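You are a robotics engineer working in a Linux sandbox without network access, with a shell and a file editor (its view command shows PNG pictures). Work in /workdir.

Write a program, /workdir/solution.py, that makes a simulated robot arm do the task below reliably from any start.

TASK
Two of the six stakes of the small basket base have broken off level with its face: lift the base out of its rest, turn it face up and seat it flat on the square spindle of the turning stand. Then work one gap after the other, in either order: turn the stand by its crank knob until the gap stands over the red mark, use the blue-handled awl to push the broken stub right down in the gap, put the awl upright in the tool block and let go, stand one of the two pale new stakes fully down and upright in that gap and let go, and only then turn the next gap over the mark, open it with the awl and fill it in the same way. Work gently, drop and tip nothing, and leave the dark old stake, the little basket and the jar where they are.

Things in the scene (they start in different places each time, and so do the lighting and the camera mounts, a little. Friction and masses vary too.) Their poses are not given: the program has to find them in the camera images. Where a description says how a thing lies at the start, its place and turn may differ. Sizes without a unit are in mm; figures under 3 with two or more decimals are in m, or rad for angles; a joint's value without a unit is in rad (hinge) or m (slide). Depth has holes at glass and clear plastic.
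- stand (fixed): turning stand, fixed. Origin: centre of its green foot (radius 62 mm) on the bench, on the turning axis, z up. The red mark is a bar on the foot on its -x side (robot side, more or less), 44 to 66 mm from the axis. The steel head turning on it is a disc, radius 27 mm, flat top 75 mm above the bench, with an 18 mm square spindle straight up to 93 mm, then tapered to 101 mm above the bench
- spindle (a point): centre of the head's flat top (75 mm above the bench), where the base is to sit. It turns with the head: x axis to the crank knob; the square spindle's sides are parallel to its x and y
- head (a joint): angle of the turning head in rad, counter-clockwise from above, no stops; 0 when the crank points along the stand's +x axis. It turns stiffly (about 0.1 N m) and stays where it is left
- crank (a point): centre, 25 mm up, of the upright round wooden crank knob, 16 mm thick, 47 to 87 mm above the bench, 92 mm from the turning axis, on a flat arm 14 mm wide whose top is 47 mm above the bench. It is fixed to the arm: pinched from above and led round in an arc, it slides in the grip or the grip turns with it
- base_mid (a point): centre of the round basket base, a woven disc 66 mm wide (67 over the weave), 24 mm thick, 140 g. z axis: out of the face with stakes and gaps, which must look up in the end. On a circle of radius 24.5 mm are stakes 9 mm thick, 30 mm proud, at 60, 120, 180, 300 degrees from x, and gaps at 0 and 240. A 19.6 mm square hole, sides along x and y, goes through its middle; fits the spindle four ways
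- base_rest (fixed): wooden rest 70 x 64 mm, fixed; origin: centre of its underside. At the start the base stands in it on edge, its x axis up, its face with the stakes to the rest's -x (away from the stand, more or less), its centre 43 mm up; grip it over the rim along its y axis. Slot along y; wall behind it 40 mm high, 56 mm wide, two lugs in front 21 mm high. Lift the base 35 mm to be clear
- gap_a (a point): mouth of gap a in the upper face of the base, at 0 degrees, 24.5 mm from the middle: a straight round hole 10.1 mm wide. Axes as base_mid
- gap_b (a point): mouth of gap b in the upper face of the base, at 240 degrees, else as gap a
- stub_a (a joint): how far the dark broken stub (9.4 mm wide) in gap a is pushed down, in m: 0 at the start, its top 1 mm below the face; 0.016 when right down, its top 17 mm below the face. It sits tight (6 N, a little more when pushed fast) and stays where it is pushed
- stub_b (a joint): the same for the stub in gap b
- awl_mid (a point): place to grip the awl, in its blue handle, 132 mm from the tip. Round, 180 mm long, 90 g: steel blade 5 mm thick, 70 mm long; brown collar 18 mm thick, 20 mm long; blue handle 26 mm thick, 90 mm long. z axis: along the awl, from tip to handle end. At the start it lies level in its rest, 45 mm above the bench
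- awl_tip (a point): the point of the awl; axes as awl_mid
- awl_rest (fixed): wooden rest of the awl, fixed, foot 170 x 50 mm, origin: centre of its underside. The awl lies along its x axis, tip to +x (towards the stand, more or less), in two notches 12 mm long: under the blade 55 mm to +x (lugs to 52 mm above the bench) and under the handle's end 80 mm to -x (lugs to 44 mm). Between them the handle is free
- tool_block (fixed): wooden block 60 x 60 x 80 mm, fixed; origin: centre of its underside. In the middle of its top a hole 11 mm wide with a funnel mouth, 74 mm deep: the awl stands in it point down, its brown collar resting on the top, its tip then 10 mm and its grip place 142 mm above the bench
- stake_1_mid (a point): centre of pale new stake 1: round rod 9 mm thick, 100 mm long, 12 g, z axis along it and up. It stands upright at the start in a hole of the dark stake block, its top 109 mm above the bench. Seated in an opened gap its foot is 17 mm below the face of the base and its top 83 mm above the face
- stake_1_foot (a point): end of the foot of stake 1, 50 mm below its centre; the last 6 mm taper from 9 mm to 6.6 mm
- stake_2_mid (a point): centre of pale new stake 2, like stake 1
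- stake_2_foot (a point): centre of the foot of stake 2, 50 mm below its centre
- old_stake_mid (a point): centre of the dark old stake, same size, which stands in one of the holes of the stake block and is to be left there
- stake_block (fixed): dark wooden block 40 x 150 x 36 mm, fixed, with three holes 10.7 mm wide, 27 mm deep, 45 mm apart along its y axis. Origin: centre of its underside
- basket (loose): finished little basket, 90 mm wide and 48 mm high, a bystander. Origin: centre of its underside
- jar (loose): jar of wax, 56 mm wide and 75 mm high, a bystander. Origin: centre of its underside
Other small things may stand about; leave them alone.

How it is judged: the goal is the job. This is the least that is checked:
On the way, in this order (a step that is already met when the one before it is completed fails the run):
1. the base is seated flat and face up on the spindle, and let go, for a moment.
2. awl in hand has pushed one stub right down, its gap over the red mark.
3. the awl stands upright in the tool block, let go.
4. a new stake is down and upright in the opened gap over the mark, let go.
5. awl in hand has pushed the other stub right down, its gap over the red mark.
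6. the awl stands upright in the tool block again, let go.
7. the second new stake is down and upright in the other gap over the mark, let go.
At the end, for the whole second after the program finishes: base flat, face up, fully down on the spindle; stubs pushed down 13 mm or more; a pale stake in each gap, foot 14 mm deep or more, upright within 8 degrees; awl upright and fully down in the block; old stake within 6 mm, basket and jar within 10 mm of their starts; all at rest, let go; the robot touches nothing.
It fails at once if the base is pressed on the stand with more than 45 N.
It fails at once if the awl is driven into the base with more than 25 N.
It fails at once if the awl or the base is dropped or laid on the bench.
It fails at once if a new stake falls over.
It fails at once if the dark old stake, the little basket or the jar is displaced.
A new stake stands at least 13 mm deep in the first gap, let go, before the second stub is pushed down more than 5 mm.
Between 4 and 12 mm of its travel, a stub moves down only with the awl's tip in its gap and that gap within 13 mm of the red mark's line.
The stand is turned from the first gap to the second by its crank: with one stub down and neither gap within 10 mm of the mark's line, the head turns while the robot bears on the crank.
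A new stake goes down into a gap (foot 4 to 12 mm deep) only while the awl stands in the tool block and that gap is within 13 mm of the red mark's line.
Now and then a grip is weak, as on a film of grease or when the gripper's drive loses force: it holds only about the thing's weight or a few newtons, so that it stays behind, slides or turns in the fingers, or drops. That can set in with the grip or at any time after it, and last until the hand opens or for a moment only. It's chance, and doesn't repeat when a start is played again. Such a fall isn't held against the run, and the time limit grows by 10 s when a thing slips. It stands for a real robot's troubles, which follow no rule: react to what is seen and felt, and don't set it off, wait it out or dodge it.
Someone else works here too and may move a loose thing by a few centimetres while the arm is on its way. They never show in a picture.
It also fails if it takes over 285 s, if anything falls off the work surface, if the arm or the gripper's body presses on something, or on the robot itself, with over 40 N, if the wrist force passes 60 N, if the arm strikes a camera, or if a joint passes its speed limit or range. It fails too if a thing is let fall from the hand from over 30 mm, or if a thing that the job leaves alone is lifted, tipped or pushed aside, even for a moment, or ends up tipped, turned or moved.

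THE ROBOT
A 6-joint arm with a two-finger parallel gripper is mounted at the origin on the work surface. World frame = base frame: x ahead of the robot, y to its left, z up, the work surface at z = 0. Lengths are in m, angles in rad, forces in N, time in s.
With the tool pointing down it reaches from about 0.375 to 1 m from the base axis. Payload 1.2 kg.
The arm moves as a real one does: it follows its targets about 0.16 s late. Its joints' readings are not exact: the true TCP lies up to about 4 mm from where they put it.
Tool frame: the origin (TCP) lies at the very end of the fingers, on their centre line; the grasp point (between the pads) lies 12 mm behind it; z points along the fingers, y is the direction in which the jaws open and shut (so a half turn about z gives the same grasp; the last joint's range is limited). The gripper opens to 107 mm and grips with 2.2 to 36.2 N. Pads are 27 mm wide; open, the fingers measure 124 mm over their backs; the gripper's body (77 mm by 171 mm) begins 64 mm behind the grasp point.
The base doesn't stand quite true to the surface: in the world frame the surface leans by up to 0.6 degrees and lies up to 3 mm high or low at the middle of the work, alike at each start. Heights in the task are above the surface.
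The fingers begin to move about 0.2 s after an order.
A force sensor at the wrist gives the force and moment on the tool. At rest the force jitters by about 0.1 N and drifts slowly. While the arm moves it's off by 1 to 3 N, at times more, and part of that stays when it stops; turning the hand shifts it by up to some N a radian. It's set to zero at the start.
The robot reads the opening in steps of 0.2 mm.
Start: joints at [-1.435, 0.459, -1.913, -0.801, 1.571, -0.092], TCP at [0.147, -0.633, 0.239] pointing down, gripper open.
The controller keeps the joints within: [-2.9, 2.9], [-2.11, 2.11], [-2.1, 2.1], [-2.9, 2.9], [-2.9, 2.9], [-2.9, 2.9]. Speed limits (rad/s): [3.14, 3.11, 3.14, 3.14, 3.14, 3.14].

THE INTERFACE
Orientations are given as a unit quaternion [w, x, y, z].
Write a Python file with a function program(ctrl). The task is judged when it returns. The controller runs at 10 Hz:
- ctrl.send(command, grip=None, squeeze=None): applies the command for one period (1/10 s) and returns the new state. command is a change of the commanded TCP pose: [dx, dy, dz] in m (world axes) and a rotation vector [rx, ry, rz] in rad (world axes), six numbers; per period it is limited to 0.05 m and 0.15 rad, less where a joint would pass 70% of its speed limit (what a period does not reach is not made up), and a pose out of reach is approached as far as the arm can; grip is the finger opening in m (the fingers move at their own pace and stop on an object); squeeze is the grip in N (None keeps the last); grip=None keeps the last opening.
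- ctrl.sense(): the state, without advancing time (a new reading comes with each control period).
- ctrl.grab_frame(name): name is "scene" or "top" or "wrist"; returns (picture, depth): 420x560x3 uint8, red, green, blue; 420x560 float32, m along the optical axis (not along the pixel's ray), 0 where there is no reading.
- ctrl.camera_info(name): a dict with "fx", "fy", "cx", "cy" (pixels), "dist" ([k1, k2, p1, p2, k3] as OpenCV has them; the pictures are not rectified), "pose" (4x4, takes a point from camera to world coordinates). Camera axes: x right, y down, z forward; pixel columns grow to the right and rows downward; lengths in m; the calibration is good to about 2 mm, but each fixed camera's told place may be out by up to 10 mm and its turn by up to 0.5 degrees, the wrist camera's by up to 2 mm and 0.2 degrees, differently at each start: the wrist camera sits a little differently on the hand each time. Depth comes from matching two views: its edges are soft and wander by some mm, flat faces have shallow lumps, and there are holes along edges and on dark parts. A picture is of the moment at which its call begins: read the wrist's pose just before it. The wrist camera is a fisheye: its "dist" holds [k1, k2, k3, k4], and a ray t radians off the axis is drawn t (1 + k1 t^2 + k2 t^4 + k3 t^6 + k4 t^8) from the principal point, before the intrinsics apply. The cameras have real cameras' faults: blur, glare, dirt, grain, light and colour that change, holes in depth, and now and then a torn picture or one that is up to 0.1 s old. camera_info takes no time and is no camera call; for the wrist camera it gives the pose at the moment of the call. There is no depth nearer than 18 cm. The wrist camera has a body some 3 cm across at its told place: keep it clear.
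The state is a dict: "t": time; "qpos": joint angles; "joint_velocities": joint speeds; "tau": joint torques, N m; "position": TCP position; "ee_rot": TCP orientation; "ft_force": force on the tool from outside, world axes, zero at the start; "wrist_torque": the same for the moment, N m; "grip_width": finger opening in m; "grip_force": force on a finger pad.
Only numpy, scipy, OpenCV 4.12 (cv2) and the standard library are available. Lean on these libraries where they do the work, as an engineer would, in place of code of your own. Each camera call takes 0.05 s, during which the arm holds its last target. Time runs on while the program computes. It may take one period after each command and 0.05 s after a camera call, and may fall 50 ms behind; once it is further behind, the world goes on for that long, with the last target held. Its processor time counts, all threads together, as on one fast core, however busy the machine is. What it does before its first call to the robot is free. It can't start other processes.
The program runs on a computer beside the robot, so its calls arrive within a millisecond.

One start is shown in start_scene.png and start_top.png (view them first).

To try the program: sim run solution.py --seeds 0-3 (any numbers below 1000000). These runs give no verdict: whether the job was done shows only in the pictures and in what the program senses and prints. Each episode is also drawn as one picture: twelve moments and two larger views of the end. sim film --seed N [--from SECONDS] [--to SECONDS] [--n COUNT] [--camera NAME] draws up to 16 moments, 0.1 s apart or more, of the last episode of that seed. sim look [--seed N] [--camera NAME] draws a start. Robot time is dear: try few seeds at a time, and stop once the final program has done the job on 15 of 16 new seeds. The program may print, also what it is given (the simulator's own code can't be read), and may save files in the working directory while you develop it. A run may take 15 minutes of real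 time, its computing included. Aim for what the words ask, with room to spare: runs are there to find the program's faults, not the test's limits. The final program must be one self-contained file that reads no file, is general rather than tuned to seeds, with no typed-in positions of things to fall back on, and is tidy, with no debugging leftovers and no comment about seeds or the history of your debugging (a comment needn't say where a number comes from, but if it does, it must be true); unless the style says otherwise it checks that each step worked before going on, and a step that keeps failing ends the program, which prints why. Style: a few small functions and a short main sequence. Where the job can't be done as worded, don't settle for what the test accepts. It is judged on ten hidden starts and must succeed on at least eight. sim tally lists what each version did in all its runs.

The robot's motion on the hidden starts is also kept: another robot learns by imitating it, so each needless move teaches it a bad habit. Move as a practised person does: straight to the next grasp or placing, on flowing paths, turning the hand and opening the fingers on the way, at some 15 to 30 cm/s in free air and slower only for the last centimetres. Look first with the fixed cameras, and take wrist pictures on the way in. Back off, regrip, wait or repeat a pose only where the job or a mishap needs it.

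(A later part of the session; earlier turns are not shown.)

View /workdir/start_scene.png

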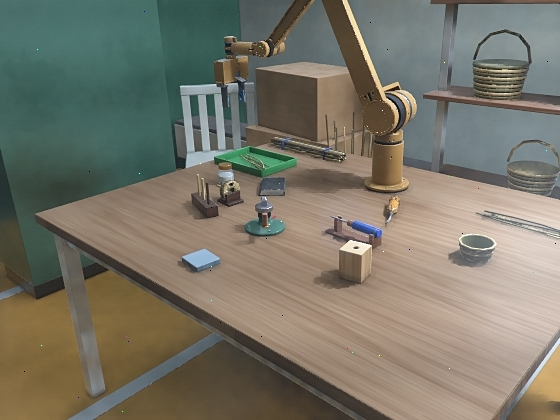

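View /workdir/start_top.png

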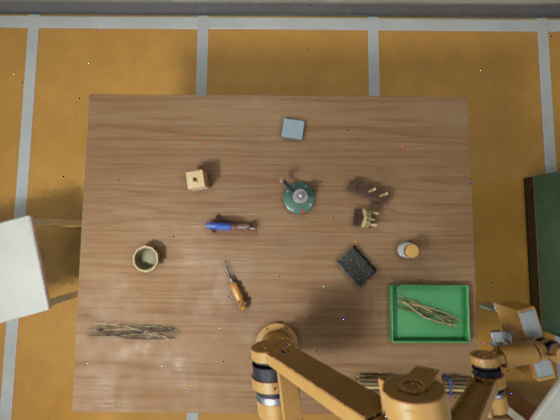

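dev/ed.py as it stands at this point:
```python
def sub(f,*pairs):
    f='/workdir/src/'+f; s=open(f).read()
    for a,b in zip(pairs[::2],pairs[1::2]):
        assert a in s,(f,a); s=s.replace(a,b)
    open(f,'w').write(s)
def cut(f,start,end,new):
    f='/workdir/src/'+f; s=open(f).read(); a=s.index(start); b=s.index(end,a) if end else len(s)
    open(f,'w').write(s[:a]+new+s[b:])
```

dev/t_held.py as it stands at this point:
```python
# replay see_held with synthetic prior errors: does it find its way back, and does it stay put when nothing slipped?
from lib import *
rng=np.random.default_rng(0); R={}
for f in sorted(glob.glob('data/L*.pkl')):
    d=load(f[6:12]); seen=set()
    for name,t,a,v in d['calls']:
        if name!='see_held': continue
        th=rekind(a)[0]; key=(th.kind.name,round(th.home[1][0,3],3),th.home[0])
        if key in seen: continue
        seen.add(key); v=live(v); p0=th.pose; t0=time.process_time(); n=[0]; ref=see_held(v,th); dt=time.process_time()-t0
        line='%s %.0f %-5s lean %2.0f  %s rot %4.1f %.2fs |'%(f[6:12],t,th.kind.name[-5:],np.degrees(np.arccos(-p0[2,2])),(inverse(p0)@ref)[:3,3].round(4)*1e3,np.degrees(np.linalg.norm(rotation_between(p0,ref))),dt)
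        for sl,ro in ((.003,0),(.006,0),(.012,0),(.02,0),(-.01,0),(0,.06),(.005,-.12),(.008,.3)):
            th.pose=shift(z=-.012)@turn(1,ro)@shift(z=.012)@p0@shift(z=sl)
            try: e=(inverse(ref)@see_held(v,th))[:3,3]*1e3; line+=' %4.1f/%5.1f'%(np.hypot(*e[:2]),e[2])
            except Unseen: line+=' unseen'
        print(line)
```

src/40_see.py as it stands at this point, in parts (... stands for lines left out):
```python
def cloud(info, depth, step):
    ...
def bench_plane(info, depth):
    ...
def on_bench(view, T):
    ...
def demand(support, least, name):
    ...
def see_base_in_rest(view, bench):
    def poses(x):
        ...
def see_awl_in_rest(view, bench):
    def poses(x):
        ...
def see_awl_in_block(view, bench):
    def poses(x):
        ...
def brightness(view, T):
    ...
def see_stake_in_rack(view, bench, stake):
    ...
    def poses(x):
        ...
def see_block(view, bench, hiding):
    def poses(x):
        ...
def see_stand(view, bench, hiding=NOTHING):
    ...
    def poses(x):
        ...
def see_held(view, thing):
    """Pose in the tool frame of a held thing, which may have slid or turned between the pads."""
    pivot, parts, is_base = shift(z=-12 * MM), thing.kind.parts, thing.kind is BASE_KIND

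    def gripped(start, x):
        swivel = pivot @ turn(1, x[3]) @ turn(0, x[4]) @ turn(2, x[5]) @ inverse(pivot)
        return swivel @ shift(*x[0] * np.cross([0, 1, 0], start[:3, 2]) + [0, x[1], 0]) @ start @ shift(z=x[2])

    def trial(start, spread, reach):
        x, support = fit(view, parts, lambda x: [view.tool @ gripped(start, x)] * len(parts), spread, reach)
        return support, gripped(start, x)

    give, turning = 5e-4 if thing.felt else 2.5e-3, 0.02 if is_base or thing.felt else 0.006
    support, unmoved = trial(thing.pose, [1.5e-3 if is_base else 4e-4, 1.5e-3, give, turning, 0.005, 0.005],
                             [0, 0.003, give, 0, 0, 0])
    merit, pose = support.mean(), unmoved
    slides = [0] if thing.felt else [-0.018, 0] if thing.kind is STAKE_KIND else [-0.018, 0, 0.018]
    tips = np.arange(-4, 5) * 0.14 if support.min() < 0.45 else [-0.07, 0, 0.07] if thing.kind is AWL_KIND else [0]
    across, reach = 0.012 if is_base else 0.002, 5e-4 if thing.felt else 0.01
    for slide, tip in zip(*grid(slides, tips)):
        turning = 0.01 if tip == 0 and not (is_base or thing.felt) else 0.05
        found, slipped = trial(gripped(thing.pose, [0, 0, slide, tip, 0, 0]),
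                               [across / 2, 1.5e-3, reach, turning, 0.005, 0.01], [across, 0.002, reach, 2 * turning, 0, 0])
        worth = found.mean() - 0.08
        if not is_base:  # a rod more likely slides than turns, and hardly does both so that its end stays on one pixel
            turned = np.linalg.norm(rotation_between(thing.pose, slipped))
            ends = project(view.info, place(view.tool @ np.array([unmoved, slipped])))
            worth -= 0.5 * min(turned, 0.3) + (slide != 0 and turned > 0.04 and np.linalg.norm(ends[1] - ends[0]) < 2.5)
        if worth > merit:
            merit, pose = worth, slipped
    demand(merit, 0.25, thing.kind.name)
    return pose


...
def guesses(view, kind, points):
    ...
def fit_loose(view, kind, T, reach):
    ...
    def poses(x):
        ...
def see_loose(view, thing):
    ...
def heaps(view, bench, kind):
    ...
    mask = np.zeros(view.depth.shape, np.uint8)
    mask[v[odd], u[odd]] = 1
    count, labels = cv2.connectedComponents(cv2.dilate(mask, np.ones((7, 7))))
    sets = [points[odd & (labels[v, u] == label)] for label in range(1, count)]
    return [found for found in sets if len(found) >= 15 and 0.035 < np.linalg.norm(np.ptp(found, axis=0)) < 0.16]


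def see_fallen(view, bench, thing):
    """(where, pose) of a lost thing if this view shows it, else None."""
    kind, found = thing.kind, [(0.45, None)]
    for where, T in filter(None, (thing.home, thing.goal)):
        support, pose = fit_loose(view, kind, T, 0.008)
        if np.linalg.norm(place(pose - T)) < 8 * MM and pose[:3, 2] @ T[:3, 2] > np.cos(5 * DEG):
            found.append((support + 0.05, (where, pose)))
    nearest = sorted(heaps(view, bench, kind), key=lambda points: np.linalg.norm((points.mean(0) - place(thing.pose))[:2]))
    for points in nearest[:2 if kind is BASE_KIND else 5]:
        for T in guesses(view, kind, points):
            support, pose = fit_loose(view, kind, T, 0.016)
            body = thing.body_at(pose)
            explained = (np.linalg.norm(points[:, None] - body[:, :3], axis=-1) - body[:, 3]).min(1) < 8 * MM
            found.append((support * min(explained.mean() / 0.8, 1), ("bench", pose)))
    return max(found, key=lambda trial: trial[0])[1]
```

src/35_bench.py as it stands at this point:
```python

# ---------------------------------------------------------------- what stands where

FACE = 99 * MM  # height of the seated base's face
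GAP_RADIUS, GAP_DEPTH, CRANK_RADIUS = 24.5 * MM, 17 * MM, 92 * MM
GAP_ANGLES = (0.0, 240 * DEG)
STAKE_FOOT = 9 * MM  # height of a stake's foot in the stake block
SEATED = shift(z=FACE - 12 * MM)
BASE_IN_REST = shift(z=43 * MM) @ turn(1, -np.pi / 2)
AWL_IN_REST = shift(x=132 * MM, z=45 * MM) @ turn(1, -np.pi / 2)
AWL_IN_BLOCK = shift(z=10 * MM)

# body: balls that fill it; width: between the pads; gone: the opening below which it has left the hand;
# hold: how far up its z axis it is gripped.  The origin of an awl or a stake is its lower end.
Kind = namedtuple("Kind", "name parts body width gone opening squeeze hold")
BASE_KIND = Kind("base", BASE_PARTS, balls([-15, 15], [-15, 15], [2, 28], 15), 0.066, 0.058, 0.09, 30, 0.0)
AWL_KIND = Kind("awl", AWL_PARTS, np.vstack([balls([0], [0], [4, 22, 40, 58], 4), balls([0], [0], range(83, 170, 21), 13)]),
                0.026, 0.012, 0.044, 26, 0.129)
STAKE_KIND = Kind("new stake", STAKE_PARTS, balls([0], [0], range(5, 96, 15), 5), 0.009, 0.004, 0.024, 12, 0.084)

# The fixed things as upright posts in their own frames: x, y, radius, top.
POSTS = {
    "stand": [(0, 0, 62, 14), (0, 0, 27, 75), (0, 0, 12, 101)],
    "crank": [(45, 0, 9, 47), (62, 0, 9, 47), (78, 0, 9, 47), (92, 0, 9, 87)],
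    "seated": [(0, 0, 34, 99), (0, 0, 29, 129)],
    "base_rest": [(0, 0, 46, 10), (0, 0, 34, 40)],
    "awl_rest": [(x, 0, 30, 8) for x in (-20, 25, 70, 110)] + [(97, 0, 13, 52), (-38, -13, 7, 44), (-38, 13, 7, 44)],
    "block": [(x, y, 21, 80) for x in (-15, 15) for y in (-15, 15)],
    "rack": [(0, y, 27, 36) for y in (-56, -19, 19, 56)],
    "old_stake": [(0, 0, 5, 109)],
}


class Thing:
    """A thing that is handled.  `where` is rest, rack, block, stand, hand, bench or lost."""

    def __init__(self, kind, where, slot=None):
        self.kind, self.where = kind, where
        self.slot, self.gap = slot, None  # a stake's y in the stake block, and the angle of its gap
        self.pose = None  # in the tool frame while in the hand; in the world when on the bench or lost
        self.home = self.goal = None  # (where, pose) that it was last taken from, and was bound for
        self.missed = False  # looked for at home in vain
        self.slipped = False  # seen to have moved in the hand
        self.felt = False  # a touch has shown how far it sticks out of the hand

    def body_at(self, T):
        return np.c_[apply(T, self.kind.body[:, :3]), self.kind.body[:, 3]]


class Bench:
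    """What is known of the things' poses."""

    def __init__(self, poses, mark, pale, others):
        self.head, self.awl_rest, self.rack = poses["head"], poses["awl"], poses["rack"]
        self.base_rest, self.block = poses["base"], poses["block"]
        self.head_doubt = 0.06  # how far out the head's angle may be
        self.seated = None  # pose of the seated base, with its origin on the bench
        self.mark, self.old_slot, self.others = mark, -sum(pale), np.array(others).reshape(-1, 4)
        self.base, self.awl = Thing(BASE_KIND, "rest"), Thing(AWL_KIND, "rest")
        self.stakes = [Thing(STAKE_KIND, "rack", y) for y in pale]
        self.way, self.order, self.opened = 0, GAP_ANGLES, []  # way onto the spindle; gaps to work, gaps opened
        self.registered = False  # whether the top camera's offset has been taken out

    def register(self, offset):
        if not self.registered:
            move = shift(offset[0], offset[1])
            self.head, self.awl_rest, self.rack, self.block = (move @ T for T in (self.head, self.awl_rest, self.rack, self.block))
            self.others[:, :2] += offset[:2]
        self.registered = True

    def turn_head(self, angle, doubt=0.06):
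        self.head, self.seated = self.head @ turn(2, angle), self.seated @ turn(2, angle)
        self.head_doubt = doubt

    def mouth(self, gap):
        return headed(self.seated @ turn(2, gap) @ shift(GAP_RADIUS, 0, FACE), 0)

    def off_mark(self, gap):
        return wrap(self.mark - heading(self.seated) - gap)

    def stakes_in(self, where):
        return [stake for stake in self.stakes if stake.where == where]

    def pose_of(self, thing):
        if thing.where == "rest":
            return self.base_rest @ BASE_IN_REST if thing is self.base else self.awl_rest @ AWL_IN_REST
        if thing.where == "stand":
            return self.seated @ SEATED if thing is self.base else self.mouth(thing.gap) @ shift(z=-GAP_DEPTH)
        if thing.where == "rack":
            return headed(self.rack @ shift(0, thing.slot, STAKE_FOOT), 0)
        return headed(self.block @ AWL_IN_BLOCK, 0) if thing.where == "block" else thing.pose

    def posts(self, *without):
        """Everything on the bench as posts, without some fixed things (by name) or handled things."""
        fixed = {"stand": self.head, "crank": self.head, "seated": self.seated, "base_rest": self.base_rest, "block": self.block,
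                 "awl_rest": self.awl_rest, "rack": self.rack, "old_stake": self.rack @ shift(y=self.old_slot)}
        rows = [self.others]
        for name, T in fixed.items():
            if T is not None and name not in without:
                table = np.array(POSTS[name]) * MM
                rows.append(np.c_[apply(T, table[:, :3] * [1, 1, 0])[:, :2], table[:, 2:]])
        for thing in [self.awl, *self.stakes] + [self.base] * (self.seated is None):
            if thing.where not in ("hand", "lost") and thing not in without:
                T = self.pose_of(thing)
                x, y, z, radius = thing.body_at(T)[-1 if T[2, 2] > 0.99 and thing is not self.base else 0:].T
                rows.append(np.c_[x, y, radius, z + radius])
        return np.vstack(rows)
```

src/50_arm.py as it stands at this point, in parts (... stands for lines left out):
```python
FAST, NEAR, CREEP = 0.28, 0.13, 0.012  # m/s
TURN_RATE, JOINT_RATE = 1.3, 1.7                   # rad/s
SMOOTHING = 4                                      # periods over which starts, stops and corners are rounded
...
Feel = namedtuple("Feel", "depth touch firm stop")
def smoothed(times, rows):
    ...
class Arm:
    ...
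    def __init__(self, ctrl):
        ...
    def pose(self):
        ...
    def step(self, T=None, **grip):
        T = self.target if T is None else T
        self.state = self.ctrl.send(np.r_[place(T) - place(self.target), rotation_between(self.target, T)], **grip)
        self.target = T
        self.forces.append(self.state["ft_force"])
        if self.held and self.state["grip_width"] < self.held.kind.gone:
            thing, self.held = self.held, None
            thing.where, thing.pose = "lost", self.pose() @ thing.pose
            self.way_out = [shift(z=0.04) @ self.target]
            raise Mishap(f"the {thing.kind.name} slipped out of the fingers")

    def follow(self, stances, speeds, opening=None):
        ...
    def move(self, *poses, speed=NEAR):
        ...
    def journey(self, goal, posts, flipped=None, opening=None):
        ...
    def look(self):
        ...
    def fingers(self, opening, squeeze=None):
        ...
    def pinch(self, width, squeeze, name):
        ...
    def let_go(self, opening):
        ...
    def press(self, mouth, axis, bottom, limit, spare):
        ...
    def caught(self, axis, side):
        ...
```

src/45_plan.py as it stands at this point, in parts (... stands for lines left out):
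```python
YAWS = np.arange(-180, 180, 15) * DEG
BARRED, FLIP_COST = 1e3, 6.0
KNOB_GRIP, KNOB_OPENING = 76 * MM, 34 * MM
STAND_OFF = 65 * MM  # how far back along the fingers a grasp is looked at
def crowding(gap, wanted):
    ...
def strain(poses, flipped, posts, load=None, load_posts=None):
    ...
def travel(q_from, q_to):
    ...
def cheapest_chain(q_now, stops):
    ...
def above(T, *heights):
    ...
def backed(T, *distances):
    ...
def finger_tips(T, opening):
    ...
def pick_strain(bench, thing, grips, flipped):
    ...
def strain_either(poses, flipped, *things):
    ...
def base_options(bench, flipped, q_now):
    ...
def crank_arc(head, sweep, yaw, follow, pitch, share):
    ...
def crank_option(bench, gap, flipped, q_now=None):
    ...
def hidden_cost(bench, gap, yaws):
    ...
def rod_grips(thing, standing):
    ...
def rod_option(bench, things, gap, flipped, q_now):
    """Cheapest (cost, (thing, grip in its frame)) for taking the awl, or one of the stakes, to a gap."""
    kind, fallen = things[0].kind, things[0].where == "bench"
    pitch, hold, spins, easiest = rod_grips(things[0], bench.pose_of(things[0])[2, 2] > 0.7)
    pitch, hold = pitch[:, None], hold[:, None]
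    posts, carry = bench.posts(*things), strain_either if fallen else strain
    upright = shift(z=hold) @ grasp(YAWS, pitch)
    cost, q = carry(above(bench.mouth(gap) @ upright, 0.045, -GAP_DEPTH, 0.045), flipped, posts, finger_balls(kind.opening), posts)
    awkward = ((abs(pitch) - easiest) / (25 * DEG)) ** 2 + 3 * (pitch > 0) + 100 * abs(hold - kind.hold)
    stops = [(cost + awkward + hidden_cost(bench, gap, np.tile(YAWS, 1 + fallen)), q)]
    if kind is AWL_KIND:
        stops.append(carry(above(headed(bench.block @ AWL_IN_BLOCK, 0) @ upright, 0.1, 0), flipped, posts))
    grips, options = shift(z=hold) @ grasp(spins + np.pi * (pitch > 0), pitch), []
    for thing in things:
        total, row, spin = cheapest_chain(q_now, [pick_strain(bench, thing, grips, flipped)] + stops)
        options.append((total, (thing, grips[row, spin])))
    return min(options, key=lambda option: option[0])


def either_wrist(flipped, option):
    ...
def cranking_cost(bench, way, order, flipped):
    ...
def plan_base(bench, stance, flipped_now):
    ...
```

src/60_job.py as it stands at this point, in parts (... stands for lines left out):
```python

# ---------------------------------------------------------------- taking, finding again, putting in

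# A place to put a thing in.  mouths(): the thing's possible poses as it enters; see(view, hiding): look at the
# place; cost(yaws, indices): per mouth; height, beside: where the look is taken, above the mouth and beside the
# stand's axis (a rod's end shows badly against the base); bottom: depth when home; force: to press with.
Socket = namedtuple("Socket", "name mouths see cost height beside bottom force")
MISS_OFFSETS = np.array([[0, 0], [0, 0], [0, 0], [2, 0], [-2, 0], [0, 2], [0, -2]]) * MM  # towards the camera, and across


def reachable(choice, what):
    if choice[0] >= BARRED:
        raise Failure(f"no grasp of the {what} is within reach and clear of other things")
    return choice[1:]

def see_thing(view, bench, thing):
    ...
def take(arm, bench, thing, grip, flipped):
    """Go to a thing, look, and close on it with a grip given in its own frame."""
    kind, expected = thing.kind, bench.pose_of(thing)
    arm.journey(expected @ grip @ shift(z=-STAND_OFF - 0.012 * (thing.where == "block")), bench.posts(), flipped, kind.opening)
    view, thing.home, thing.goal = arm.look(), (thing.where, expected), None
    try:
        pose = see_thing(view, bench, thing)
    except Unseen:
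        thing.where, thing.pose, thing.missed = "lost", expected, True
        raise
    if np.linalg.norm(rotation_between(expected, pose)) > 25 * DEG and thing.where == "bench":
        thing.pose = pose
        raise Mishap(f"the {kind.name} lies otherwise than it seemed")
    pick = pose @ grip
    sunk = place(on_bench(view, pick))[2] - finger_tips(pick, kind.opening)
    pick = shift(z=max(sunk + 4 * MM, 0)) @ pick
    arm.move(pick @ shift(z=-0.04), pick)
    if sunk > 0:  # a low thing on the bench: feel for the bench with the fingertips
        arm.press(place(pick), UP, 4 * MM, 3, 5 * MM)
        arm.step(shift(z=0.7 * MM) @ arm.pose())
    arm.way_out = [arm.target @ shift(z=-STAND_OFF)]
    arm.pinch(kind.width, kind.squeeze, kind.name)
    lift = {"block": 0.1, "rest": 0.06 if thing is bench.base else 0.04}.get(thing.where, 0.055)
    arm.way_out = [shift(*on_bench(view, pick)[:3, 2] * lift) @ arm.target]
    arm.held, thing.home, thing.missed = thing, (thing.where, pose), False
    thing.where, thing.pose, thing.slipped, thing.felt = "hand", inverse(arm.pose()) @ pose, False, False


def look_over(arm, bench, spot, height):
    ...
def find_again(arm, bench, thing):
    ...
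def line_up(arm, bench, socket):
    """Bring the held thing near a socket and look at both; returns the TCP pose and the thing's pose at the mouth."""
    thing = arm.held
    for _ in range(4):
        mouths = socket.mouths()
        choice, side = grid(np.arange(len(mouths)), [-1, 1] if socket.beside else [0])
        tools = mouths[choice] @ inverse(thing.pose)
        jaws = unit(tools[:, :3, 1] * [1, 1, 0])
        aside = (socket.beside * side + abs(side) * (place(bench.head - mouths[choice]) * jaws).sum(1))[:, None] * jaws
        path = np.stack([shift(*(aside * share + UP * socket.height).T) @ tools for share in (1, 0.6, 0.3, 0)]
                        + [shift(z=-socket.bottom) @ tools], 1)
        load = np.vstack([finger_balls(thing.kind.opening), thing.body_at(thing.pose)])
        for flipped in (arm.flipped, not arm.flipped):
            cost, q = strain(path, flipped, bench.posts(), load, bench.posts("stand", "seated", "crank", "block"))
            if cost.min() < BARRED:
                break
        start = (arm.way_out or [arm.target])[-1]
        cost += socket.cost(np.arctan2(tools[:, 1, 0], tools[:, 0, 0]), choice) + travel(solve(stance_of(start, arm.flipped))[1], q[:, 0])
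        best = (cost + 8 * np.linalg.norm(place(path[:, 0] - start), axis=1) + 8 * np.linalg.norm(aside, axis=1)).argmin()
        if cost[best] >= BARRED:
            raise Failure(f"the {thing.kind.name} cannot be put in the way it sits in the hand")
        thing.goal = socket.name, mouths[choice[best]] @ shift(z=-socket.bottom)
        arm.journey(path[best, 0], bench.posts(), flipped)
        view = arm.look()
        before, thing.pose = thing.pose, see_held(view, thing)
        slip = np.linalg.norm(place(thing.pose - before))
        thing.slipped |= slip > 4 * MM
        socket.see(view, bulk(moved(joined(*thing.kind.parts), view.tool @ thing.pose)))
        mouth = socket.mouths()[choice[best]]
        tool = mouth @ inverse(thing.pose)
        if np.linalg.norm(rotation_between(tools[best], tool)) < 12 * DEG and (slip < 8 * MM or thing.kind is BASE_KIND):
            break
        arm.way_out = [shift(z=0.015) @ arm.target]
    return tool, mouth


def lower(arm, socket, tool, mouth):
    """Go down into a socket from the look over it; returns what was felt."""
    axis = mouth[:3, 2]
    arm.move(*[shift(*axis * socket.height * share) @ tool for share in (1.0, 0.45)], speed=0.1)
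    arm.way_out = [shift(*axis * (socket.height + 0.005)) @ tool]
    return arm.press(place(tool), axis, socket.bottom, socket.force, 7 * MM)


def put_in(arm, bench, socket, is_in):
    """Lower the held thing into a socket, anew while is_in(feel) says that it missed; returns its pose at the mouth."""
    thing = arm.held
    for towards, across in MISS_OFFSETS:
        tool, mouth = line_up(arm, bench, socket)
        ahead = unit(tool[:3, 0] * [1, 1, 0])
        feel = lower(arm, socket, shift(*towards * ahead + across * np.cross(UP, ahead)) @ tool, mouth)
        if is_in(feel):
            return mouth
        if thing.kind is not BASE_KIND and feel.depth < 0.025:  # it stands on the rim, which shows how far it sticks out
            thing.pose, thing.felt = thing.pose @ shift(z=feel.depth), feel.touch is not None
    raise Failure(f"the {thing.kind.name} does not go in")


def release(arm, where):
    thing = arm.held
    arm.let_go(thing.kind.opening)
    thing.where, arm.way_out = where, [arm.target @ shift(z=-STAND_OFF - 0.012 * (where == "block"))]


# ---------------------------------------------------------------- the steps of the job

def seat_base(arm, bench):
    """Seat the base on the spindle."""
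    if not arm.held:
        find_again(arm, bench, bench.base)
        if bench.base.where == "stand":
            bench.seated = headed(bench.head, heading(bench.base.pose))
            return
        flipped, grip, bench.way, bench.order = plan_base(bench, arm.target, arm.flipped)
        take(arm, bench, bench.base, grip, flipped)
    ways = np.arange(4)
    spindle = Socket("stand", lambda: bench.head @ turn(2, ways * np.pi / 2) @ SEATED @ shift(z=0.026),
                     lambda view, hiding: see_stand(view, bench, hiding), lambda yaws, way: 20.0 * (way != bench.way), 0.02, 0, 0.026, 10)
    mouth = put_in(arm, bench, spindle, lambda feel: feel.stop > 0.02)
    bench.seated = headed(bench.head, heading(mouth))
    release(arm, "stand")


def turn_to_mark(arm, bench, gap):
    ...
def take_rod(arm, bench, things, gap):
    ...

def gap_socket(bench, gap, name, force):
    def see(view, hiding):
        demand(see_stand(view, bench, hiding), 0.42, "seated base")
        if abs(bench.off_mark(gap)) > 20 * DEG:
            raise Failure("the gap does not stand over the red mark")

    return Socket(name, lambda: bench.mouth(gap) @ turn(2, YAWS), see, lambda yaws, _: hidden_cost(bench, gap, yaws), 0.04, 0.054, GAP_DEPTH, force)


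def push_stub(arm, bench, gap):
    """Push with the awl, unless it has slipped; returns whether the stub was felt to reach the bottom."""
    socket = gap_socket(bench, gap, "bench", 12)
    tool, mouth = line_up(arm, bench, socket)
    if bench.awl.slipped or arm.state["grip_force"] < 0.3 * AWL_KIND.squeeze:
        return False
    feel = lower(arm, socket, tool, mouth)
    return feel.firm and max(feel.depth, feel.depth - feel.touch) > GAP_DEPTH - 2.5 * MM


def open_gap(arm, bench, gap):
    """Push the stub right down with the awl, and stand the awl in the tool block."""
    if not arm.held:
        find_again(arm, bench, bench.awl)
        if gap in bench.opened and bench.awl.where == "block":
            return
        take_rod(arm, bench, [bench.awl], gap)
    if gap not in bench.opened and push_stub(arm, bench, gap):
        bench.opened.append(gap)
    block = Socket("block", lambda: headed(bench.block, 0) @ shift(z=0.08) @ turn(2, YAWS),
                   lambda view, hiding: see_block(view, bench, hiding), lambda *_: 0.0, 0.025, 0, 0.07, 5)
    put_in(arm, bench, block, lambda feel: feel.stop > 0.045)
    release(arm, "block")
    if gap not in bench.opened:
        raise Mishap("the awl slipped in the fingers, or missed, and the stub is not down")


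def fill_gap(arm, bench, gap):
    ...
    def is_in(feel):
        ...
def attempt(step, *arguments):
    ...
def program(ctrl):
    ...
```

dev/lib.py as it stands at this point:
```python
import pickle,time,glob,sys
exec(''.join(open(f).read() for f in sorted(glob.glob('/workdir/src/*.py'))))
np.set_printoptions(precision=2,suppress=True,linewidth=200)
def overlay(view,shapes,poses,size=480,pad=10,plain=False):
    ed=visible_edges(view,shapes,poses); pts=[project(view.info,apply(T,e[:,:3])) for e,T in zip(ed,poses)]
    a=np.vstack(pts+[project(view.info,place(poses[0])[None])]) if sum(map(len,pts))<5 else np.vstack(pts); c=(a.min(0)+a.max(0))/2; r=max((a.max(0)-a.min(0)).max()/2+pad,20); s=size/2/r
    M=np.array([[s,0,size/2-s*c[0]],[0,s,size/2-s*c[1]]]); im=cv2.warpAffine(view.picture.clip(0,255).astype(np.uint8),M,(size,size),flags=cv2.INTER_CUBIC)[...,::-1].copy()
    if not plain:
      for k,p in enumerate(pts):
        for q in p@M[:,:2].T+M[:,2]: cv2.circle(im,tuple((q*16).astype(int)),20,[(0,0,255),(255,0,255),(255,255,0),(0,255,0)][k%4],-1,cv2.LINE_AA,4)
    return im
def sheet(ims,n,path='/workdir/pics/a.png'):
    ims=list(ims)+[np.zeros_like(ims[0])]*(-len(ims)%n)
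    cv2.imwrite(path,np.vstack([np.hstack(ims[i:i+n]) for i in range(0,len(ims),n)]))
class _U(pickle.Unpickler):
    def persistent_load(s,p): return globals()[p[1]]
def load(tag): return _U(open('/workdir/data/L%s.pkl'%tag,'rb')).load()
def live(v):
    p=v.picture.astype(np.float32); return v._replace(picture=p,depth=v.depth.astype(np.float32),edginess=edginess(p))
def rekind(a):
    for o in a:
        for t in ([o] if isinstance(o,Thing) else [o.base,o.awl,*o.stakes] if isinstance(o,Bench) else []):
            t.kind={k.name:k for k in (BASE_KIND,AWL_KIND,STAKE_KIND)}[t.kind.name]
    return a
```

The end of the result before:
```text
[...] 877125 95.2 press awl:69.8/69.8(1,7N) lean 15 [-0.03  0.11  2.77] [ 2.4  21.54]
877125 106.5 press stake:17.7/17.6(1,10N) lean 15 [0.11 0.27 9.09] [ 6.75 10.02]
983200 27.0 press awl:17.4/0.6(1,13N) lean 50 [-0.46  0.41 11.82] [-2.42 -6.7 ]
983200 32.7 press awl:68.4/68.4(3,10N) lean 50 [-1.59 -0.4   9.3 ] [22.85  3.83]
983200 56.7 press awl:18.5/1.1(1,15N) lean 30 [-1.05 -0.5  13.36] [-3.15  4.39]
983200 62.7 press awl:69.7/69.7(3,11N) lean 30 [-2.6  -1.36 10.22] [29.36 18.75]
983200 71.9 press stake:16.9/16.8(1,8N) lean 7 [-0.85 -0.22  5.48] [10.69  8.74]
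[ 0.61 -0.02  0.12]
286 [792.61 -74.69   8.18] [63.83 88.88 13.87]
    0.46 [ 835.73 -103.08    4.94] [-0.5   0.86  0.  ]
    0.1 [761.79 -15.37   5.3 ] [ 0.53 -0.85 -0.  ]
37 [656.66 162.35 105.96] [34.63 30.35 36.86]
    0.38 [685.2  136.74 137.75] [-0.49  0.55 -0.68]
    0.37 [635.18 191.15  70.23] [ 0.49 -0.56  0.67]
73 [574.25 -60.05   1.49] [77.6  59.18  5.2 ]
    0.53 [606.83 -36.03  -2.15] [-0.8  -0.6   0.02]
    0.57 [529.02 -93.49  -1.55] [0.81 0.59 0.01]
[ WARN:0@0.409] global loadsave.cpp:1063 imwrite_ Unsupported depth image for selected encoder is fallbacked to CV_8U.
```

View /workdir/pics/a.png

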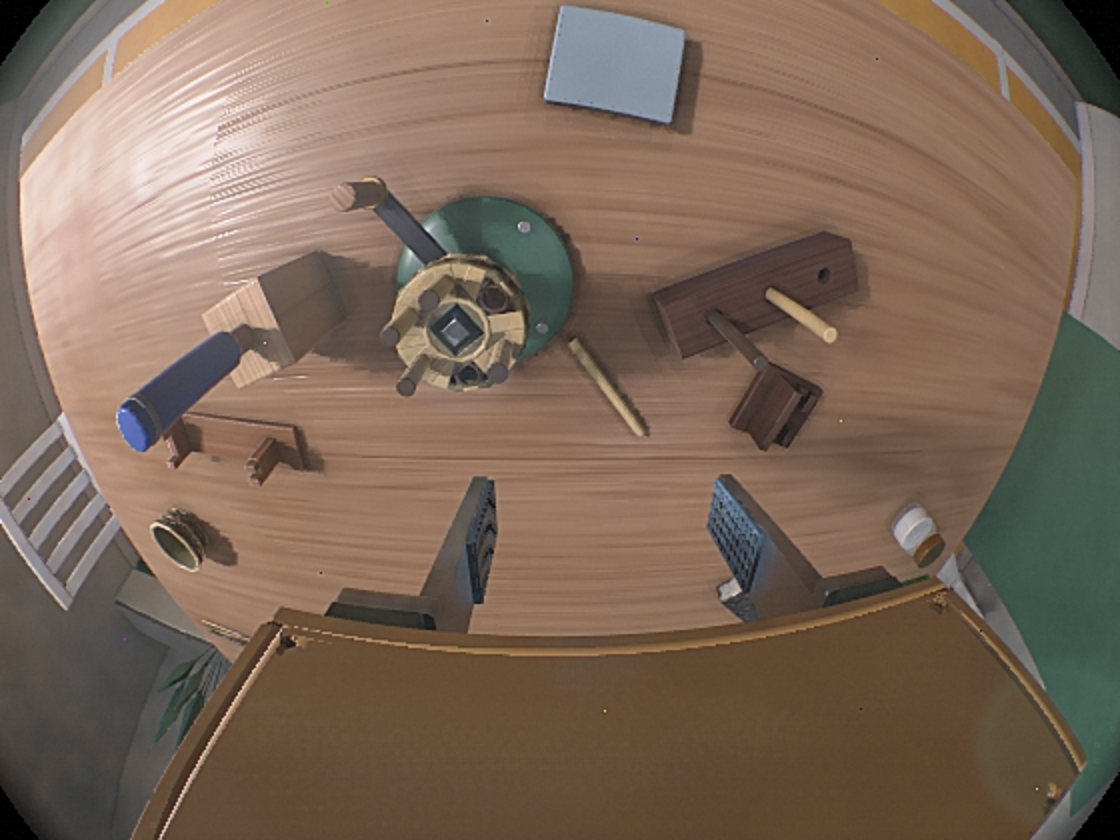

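```bash
cd /workdir/dev; export OMP_NUM_THREADS=1; cp ../data/L405936.pkl ../data/keep_awlturn.pkl; cat > t_scan.py <<'E'
from lib import *
pivot=shift(z=-.012)
def gripped(start, x):
    swivel = pivot @ turn(1, x[3]) @ turn(0, x[4]) @ turn(2, x[5]) @ inverse(pivot)
    return swivel @ shift(*x[0] * np.cross([0, 1, 0], start[:3, 2]) + [0, x[1], 0]) @ start @ shift(z=x[2])
for tag in sys.argv[1:]:
  d=load(tag); C=[c for c in d['calls'] if c[0]=='see_held' and c[2][0].kind.name=='awl'][:2]; p0=C[0][2][0].pose
  for name,t,a,v in C:
    v=live(v); print(tag,t,'lean',np.degrees(np.arccos(-p0[2,2])).round())
    for th in np.arange(-.15,.16,.05):
      best=None
      for ac in (-.006,0,.006):
        st=gripped(p0,[ac,0,0,th,0,0]); x,s=fit(v,AWL_PARTS,lambda x:[v.tool@gripped(st,x)]*3,[.006,.0015,.005,.05,.005,.01],[0,.002,.006,0,0,0])
        if best is None or s.mean()>best[0].mean(): best=s,gripped(st,x)
      s,P=best; e=inverse(p0)@P; print('  %.2f'%th,s,'%.3f'%s.mean(),'tip',place(e)*1e3,'grip',apply(e,np.array([[0,0,.129]]))[0]*1e3-[0,0,129])
E
python t_scan.py 405936 877125 436655
```

```text
405936 25.5583 lean 70.0
  -0.15 [0.71 0.85 0.73] 0.762 tip [-6.47  1.59 -0.1 ] grip [-2.57  1.05 -0.16]
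  -0.10 [0.72 0.84 0.73] 0.764 tip [-5.62  1.56 -0.15] grip [-2.92  1.05 -0.18]
  -0.05 [0.72 0.84 0.75] 0.771 tip [-5.43  1.55 -0.11] grip [-3.19  1.05 -0.13]
  0.00 [0.72 0.85 0.84] 0.802 tip [-5.06  1.52  0.01] grip [-2.87  1.05 -0.01]
  0.05 [0.72 0.84 0.77] 0.777 tip [-4.48  1.49  0.27] grip [-3.74  1.06  0.27]
  0.10 [0.71 0.84 0.72] 0.758 tip [-4.8   1.51 -0.01] grip [-5.76  1.19 -0.02]
  0.15 [0.05 0.81 0.66] 0.506 tip [ 7.07  0.66 -0.16] grip [-1.3   0.92 -0.43]
405936 31.8833 lean 70.0
  -0.15 [0.31 0.74 0.79] 0.613 tip [-18.56   2.74   0.55] grip [-4.76  1.16 -0.2 ]
  -0.10 [0.27 0.77 0.79] 0.611 tip [-15.7    2.48   0.25] grip [-4.56  1.15 -0.24]
  -0.05 [0.47 0.7  0.68] 0.616 tip [-2.82  1.55 -0.36] grip [-2.1   1.04 -0.37]
  0.00 [0.46 0.71 0.67] 0.615 tip [-0.15  1.3   1.13] grip [0.53 0.97 1.13]
  0.05 [0.47 0.72 0.72] 0.636 tip [-2.82  1.61 -0.53] grip [-4.37  1.1  -0.54]
  0.10 [0.4  0.66 0.66] 0.571 tip [ 9.17  0.67 -0.15] grip [-0.68  0.95 -0.52]
  0.15 [0.39 0.66 0.66] 0.569 tip [ 9.38  0.66 -0.09] grip [-0.89  0.95 -0.5 ]
877125 26.45 lean 70.0
  -0.15 [0.14 0.81 0.71] 0.553 tip [-7.76 -0.26  0.6 ] grip [ 5.03 -1.08 -0.04]
  -0.10 [0.16 0.78 0.7 ] 0.547 tip [-4.43 -0.49  0.41] grip [ 4.87 -1.09  0.07]
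  -0.05 [0.27 0.8  0.62] 0.565 tip [ 0.56 -0.85  0.08] grip [ 5.25 -1.16 -0.  ]
  0.00 [0.28 0.8  0.64] 0.573 tip [ 2.46 -0.99  0.83] grip [ 4.06 -1.09  0.82]
  0.05 [0.27 0.73 0.59] 0.530 tip [ 0.18 -1.03 -1.19] grip [-5.8   0.16 -1.33]
  0.10 [0.17 0.76 0.61] 0.515 tip [ 9.77 -2.07  0.54] grip [ 0.09 -0.07  0.16]
  0.15 [0.13 0.73 0.61] 0.492 tip [10.47 -1.96  0.02] grip [-5.15  0.12 -0.94]
877125 32.4333 lean 70.0
  -0.15 [0.88 0.73 0.68] 0.766 tip [-1.62 -0.82 -0.76] grip [ 1.59 -0.78 -0.8 ]
  -0.10 [0.88 0.78 0.7 ] 0.788 tip [ 1.48 -1.06  0.69] grip [ 5.82 -1.24  0.62]
  -0.05 [0.87 0.67 0.81] 0.786 tip [ 0.12 -0.97 -0.19] grip [ 0.49 -0.64 -0.19]
  0.00 [0.88 0.8  0.69] 0.788 tip [ 1.64 -1.07  0.65] grip [ 4.88 -1.17  0.61]
  0.05 [0.88 0.65 0.77] 0.765 tip [ 0.69 -1.03  0.01] grip [ 0.18 -0.54  0.  ]
  0.10 [0.31 0.79 0.66] 0.586 tip [10.88 -2.03  0.3 ] grip [-0.04 -0.42 -0.18]
  0.15 [0.27 0.74 0.54] 0.519 tip [12.96 -2.13  0.04] grip [-2.4  -0.3  -0.89]
436655 25.1083 lean 65.0
  -0.15 [0.11 0.62 0.64] 0.459 tip [-4.89 -0.84  0.69] grip [ 4.64 -1.39  0.34]
  -0.10 [0.55 0.66 0.57] 0.595 tip [ 0.25 -1.29 -0.22] grip [ 0.9  -1.11 -0.22]
  -0.05 [0.56 0.66 0.57] 0.596 tip [ 0.41 -1.31 -0.2 ] grip [ 0.54 -1.09 -0.2 ]
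  0.00 [0.56 0.66 0.59] 0.603 tip [ 0.65 -1.32 -0.14] grip [ 0.64 -1.09 -0.14]
  0.05 [0.55 0.66 0.57] 0.593 tip [ 0.88 -1.34 -0.1 ] grip [ 0.07 -1.05 -0.11]
  0.10 [0.39 0.64 0.46] 0.496 tip [ 5.32 -1.57 -0.01] grip [-1.92 -0.93 -0.21]
  0.15 [0.09 0.63 0.41] 0.381 tip [10.02 -1.84 -0.1 ] grip [-0.49 -1.05 -0.53]
436655 30.4583 lean 65.0
  -0.15 [0.91 0.79 0.59] 0.763 tip [ 0.4  -1.42  0.65] grip [ 5.2  -1.3   0.56]
  -0.10 [0.91 0.82 0.63] 0.786 tip [ 0.03 -1.4  -0.3 ] grip [ 0.79 -1.12 -0.3 ]
  -0.05 [0.9  0.82 0.62] 0.779 tip [ 0.16 -1.41 -0.29] grip [ 0.55 -1.1  -0.29]
  0.00 [0.9  0.82 0.64] 0.789 tip [ 0.31 -1.42 -0.26] grip [ 0.62 -1.09 -0.26]
  0.05 [0.9  0.82 0.62] 0.780 tip [ 0.5  -1.43 -0.22] grip [ 0.39 -1.08 -0.22]
  0.10 [0.9  0.81 0.6 ] 0.771 tip [ 0.73 -1.44 -0.18] grip [-0.11 -1.05 -0.19]
  0.15 [0.21 0.81 0.45] 0.487 tip [ 6.87 -1.82 -0.52] grip [-4.41 -0.7  -1.02]
```

```bash
cd /workdir/dev; export OMP_NUM_THREADS=1; python - <<'E'
from ed import *
cut('40_see.py','def see_fallen(',None,'''def see_fallen(view, bench, thing):
    """(where, pose) of a lost thing if this view shows it, else None."""
    kind, found = thing.kind, [(0.45, None)]
    holders = [(where, T) for where, T in filter(None, (thing.home, thing.goal))
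               if np.linalg.norm(place(thing.pose - T)[:2]) < 0.025 and where != "bench"]
    found += [fit_loose(view, kind, T, 0.008) for _, T in holders]
    nearest = sorted(heaps(view, bench, kind), key=lambda points: np.linalg.norm((points.mean(0) - place(thing.pose))[:2]))
    for points in nearest[:2 if kind is BASE_KIND else 5]:
        for T in guesses(view, kind, points):
            support, pose = fit_loose(view, kind, T, 0.016)
            body = thing.body_at(pose)
            explained = (np.linalg.norm(points[:, None] - body[:, :3], axis=-1) - body[:, 3]).min(1) < 8 * MM
            found.append((support * explained.mean() + 0.2 * (explained.mean() > 0.9), pose))
    pose = max(found, key=lambda trial: trial[0])[1]
    if pose is not None:
        for where, T in holders:
            if np.linalg.norm(place(pose - T)) < 10 * MM and pose[:3, 2] @ T[:3, 2] > np.cos(6 * DEG):
                return where, pose
        return "bench", pose
''')
cut('40_see.py','    merit, pose = support.mean(), unmoved','        if not is_base:  # a rod','''    merit, pose = support.mean(), unmoved
    slides = [0] if thing.felt else [-0.018, 0] if thing.kind is STAKE_KIND else [-0.018, 0, 0.018]
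    tips = np.arange(-4, 5) * 0.14 if support.min() < 0.45 else [-0.07, 0, 0.07] if thing.kind is AWL_KIND else [0]
    sideways = is_base or thing.home[1][2, 2] < 0.7  # it can stay behind across its axis when it is lifted
    across, reach = 0.012 if is_base else 0.006 if sideways else 0.002, 5e-4 if thing.felt else 0.01
    for slide, tip in zip(*grid(slides, tips)):
        turning = 0.05 if tip != 0 or sideways or thing.felt else 0.01
        found, slipped = trial(gripped(thing.pose, [0, 0, slide, tip, 0, 0]), [across / 2, 1.5e-3, reach, turning, 0.005, 0.01],
                               [across * is_base, 0.002, reach, 2 * turning * (is_base or tip != 0), 0, 0])
        worth = found.mean() - (0.03 if thing.loosened else 0.08)
''')
sub('35_bench.py','''        self.slipped = False''','''        self.loosened = False  # the grip on it has been felt to weaken
        self.slipped = False''')
sub('50_arm.py','''        if self.held and self.state["grip_width"] <''','''        if self.held and self.state["grip_force"] < 0.5 * self.held.kind.squeeze:
            self.held.loosened = True
        if self.held and self.state["grip_width"] <''')
sub('45_plan.py','easiest) / (25 * DEG))','easiest) / (18 * DEG))')
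sub('60_job.py','''    thing.where, thing.pose, thing.slipped, thing.felt = "hand", inverse(arm.pose()) @ pose, False, False
''','''    thing.where, thing.pose = "hand", inverse(arm.pose()) @ pose
    thing.loosened = thing.slipped = thing.felt = False
''',
'''        thing.slipped |= slip > 4 * MM
''','''        thing.slipped, thing.loosened = thing.slipped or slip > 4 * MM, False
''',
'''; force: to press with.
Socket = namedtuple("Socket", "name mouths see cost height beside bottom force")
MISS_OFFSETS = np.array([[0, 0], [0, 0], [0, 0], [2, 0], [-2, 0], [0, 2], [0, -2]]) * MM  # towards the camera, and across
''','''; force: to press with;
# play: how far off the thing may be and still find its way in.
Socket = namedtuple("Socket", "name mouths see cost height beside bottom force play")
SEARCH = [(0, 0), (1, 0), (-1, 0), (2, 0), (-2, 0), (0, 1), (0, -1), (3, 0), (-3, 0)]  # in plays: towards the camera, and across
''',
'arm.move(*[shift(*axis * socket.height * share)','arm.move(*arm.way_out, *[shift(*axis * socket.height * share)',
'0.02, 0, 0.026, 10)','0.02, 0, 0.026, 10, 3.5 * MM)','GAP_DEPTH, force)','GAP_DEPTH, force, 2.2 * MM)','0.025, 0, 0.07, 5)','0.025, 0, 0.07, 5, 7 * MM)',
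'return feel.firm and max(feel.depth, feel.depth - feel.touch) > GAP_DEPTH - 2.5 * MM','return feel.firm and (abs(feel.depth - GAP_DEPTH) < 2.5 * MM or feel.depth - feel.touch > GAP_DEPTH - 2.5 * MM)',
'''        arm.way_out = [shift(z=0.015) @ arm.target]
    return tool, mouth''','''        arm.way_out = [shift(z=0.015) @ arm.target]
    return tool, mouth''')
cut('60_job.py','def put_in(','def release(','''def put_in(arm, bench, socket, is_in):
    """Lower the held thing into a socket; returns its pose at the mouth.

    If is_in(feel) says that it missed, look again, and then feel about for the way in.
    """
    thing = arm.held
    for offsets in (SEARCH[:1], SEARCH):
        tool, mouth = line_up(arm, bench, socket)
        ahead = unit(tool[:3, 0] * [1, 1, 0]) * socket.play
        for towards, across in offsets:
            feel = lower(arm, socket, shift(*towards * ahead + across * np.cross(UP, ahead)) @ tool, mouth)
            if is_in(feel):
                return mouth
        if thing.kind is not BASE_KIND and feel.depth < 0.015:  # it stands on the rim, which shows how far it sticks out
            thing.pose, thing.felt = thing.pose @ shift(z=feel.depth), feel.touch is not None
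    raise Failure(f"the {thing.kind.name} does not go in")


''')
sub('60_job.py','arm.way_out = [shift(*axis * (socket.height + 0.005)) @ tool]','arm.way_out = [shift(*axis * (socket.height + 0.005) * 1) @ tool]'.replace(' * 1',''))
E
sed -i 's/def rekind(a):/def rekind(a):\n    Thing.loosened=False/' lib.py
cd ..; python dev/t_held.py 2>&1 | sort -k3,3 -s
```

```text
056923 28 awl   lean 50  [-0.2 -0.2 -0.6] rot  0.1 0.16s |  0.0/  0.1  0.1/ -0.2  0.2/ -0.2  0.5/ -0.0  0.2/ -0.1  0.3/ -0.1  0.1/ -0.1  0.2/ -0.2
056923 61 awl   lean 15  [-0.1  0.5  0.1] rot  0.1 0.16s |  0.0/  0.1  0.2/  0.8  0.1/ -0.1  0.1/ -0.0  0.0/ -0.1  0.1/ -0.0  0.1/ -0.2  0.0/ -0.0
173386 36 awl   lean 55  [ 0.5 -1.8 -0. ] rot  0.2 0.15s |  0.0/  0.0  0.3/  0.1  0.1/  0.1  0.1/  0.1  0.4/  0.1  0.3/  0.1  0.5/  0.1  0.5/  0.1
173386 66 awl   lean 30  [-1.3 -0.2  0.4] rot  0.2 0.16s |  0.0/  0.2  0.1/  0.8  0.5/  0.2  0.5/  0.2  0.5/  0.1  0.3/  0.2  2.6/ -5.8  1.0/ -0.0
224507 23 awl   lean 50  [ 0.4 -1.5 -0.3] rot  0.3 0.16s |  0.0/  0.1  0.1/  0.1  0.3/  0.1  0.3/  0.1  0.1/  0.1  0.5/  0.0  0.4/  0.1  0.1/  0.1
224507 53 awl   lean  0  [-0.  -1.2  0.2] rot  0.3 0.16s |  0.1/  0.3  0.7/  2.9  0.0/ -0.2  0.0/ -0.0  0.0/ -0.3  0.0/ -0.1  0.1/ -0.2  0.0/ -0.5
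405936 26 awl   lean 70  [-4.8  1.5 -0. ] rot  0.8 0.15s |  0.0/  0.0  5.1/  3.4  0.3/ -0.1  0.3/ -0.1  0.9/ -0.2  1.4/  1.1  0.3/ -0.1  0.8/ -0.2
436655 25 awl   lean 65  [ 0.1 -1.3 -0.3] rot  0.1 0.16s |  0.1/  0.1  0.5/  0.1  0.6/  0.1  0.5/  0.1  0.5/  0.1  7.2/  0.8  0.0/  0.0  0.6/  0.1
436655 58 awl   lean 30  [-0.4 -0.  -0.3] rot  0.2 0.16s |  0.0/  0.2  0.2/  2.1  1.2/  0.4  1.4/  0.0  1.2/  0.2  0.4/  0.2  0.6/ -0.2 36.1/ 12.8
682869 26 awl   lean 50  [ 0.5 -1.3 -0.6] rot  0.2 0.16s |  0.0/  0.9  1.7/  0.8  3.3/  2.7  1.6/  0.9  1.2/  0.9  1.4/  0.9  1.6/  0.9  1.9/  0.8
682869 56 awl   lean  0  [ 1.2  1.4 -3.3] rot  0.1 0.43s |  0.6/ -1.5  0.5/ -1.2  0.4/ -1.7  0.5/ -1.2  0.5/ -1.2  0.5/ -1.4  0.4/ -1.5  0.4/ -1.6
682869 70 awl   lean  0  [0.1 0.2 2. ] rot  0.5 0.16s |  0.1/  0.4  0.1/  0.8  0.1/  0.4  0.1/  0.5  0.2/  0.7  0.0/  0.8  0.1/  0.7  0.1/  0.0
877125 26 awl   lean 70  [-0.1 -0.7 -0.2] rot  0.1 0.42s |  0.0/  0.1  0.3/ -0.3  0.3/ -0.3  0.3/ -0.3  0.3/ -0.3  7.6/  0.7 16.2/  0.9 32.3/  4.4
877125 87 awl   lean 15  [ 0.1  0.  -0.4] rot  0.3 0.14s |  0.3/  0.7  1.0/  3.6  0.1/  0.4  0.1/ -0.2  0.1/ -0.0  0.1/  0.2  0.1/  0.4  0.0/  0.2
983200 23 awl   lean 50  [ 0.3 -0.4  0. ] rot  0.2 0.14s |  0.1/  0.3  0.4/ -0.0  0.8/  0.3  0.8/  0.3  0.8/  0.3  0.9/  0.3  0.8/  0.3  0.8/  0.3
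983200 53 awl   lean 30  [ 0.5 -1.5  0.6] rot  0.2 0.14s |  0.0/  0.1  0.1/  0.3  0.9/  0.2  0.9/  0.3  0.8/  0.2  0.4/  0.1  0.7/  0.3  0.9/  0.2
056923 10 base  lean 75  [ 0.4 -0.6 -0.7] rot  0.3 0.06s |  0.1/  0.0  0.1/ -0.0  0.1/ -0.0  0.2/ -0.0  0.1/ -0.0  0.2/ -0.0  0.1/ -0.0  0.1/ -0.0
173386 20 base  lean 35  [0.4 2.3 1.1] rot  0.4 0.08s |  0.1/  0.1  0.4/  0.2  0.5/  0.2  0.5/  0.0  0.4/  0.2  0.2/ -0.6  0.5/  0.2  0.5/  0.2
224507 8 base  lean 45  [ 0.6 -1.6  0.4] rot  0.3 0.07s |  0.0/  0.0  0.1/  0.0  0.0/  0.0  0.0/  0.0  0.1/  0.0  0.2/  0.0  0.0/  0.0  0.1/  0.0
405936 10 base  lean 55  [-0.5  0.1 -0.3] rot  0.6 0.06s |  0.3/  0.8  0.3/  0.3  0.2/ -0.1  0.3/ -0.1  1.0/  0.3  0.7/ -0.4  0.5/  0.2  0.3/  0.3
436655 10 base  lean 60  [-10.9  -0.8   1.7] rot  3.4 0.44s |  0.3/  0.1  0.0/ -0.0  0.0/  0.0  0.5/  0.1  0.0/ -0.0  0.0/ -0.0  0.0/ -0.0  0.4/  0.0
682869 8 base  lean 45  [-1.1 -1.8 -0.5] rot  0.6 0.53s |  1.0/  1.6  5.0/  3.8  5.1/  1.8  2.6/  1.3  5.2/  3.8  1.8/  1.2  5.0/  3.8  4.6/  1.7
877125 10 base  lean 45  [-2.  -0.4  1.1] rot  0.5 0.07s |  0.1/  0.0  5.4/ -1.1  1.0/ -0.0  5.4/ -1.1  5.0/ -1.1  1.3/  0.1  4.9/ -1.1  5.3/ -1.1
983200 8 base  lean 35  [ 0.4 -1.9  1.5] rot  0.5 0.06s |  0.2/  0.1  0.3/  0.2  0.6/  0.2  0.6/  0.2  0.6/  0.2  0.6/  0.2  1.0/ -0.6  0.6/  0.3
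056923 43 stake lean  0  [-0.3  0.3 -0.5] rot  0.0 0.23s |  0.2/  1.4  0.2/  0.3  0.3/  0.4  0.1/  0.2  0.0/ -0.2  4.2/ 10.4  2.9/ -9.2  0.1/  0.6
056923 77 stake lean  7  [ 0.6  0.5 -0.1] rot  0.1 0.03s |  0.1/  0.4  0.4/  1.7  0.1/  0.1  0.2/  0.3  0.1/ -0.2  3.9/  8.1  0.2/  0.2  4.0/  8.2
173386 51 stake lean  7  [-0.4  0.8  0.4] rot  0.0 0.03s |  0.1/  0.3  0.1/  0.1  0.1/ -0.1  0.0/  0.0  0.1/ -0.2  4.1/  8.0  0.1/  0.0  5.9/ 12.0
224507 38 stake lean 22  [-1.2 -0.6  0.1] rot  0.0 0.04s |  0.1/  0.3  0.6/ -1.0  0.6/ -0.9  0.5/ -0.8  0.6/ -1.0  4.2/ -5.7 11.3/-15.8  0.2/ -0.0
224507 68 stake lean 22  [-0.3 -1.5  1.1] rot  0.1 0.04s |  0.2/  0.5  0.5/  1.2  0.5/ -0.6  0.4/ -0.4  0.5/ -0.7  0.5/ -0.4 10.6/-14.4  4.7/ -6.2
436655 43 stake lean  7  [-0.1  0.7  0.1] rot  0.1 0.04s |  0.2/  0.4  0.7/ -1.1  0.1/  0.0  0.2/  0.3  0.1/ -0.4  3.0/ -6.5  3.5/ -8.2  0.4/  0.4
436655 74 stake lean  7  [-0.1  0.6 -0.1] rot  0.1 0.04s |  0.2/  0.7  0.6/ -1.4  0.4/ -1.0  0.1/ -0.1  0.2/ -0.5  3.5/  6.9  4.2/ -9.3  3.4/  7.1
682869 42 stake lean  7  [-0.1 -1.4  0.4] rot  0.1 0.04s |  0.1/  0.3  0.2/  0.6  0.4/  0.6  0.3/  0.4  0.2/  0.2  3.2/ -6.9  6.5/-14.1  0.4/  0.4
682869 96 stake lean  0  [1.4 0.5 0.9] rot  0.1 0.04s |  0.2/  0.7  0.4/  1.7  0.2/  0.5  0.3/  0.7  0.3/  0.1  4.0/ 10.3  0.4/  0.8  4.0/ 10.7
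877125 43 stake lean  8  [-0.  -0.5 -0.5] rot  0.1 0.03s |  0.4/  1.7  0.6/  2.8  0.5/  1.6  0.3/ -0.4  0.4/ -0.7  1.2/ -2.1 11.7/-24.5  0.3/ -0.3
877125 103 stake lean 15  [  0.   -0.3 -16.9] rot  0.0 0.03s |  0.1/  0.2  0.4/ 19.4  8.7/ 16.3  8.8/ 16.4  0.3/ -0.7  4.7/  8.5  6.3/ 11.5  4.8/  8.7
983200 39 stake lean 15  [  5.7  -3.9 -19.3] rot  3.8 0.22s |  5.5/ 22.2  7.2/ -5.8  5.0/ 29.1  6.1/ 11.8  8.0/-13.3  0.6/ 18.5  6.2/ -5.8 17.5/ 30.6
983200 69 stake lean  7  [-0.6 -1.2  0.2] rot  0.1 0.03s |  0.2/  0.5  0.4/  2.1  0.1/  0.2  0.2/  0.5  0.0/ -0.1  4.1/  8.4 11.7/-22.6  4.2/  8.6
```

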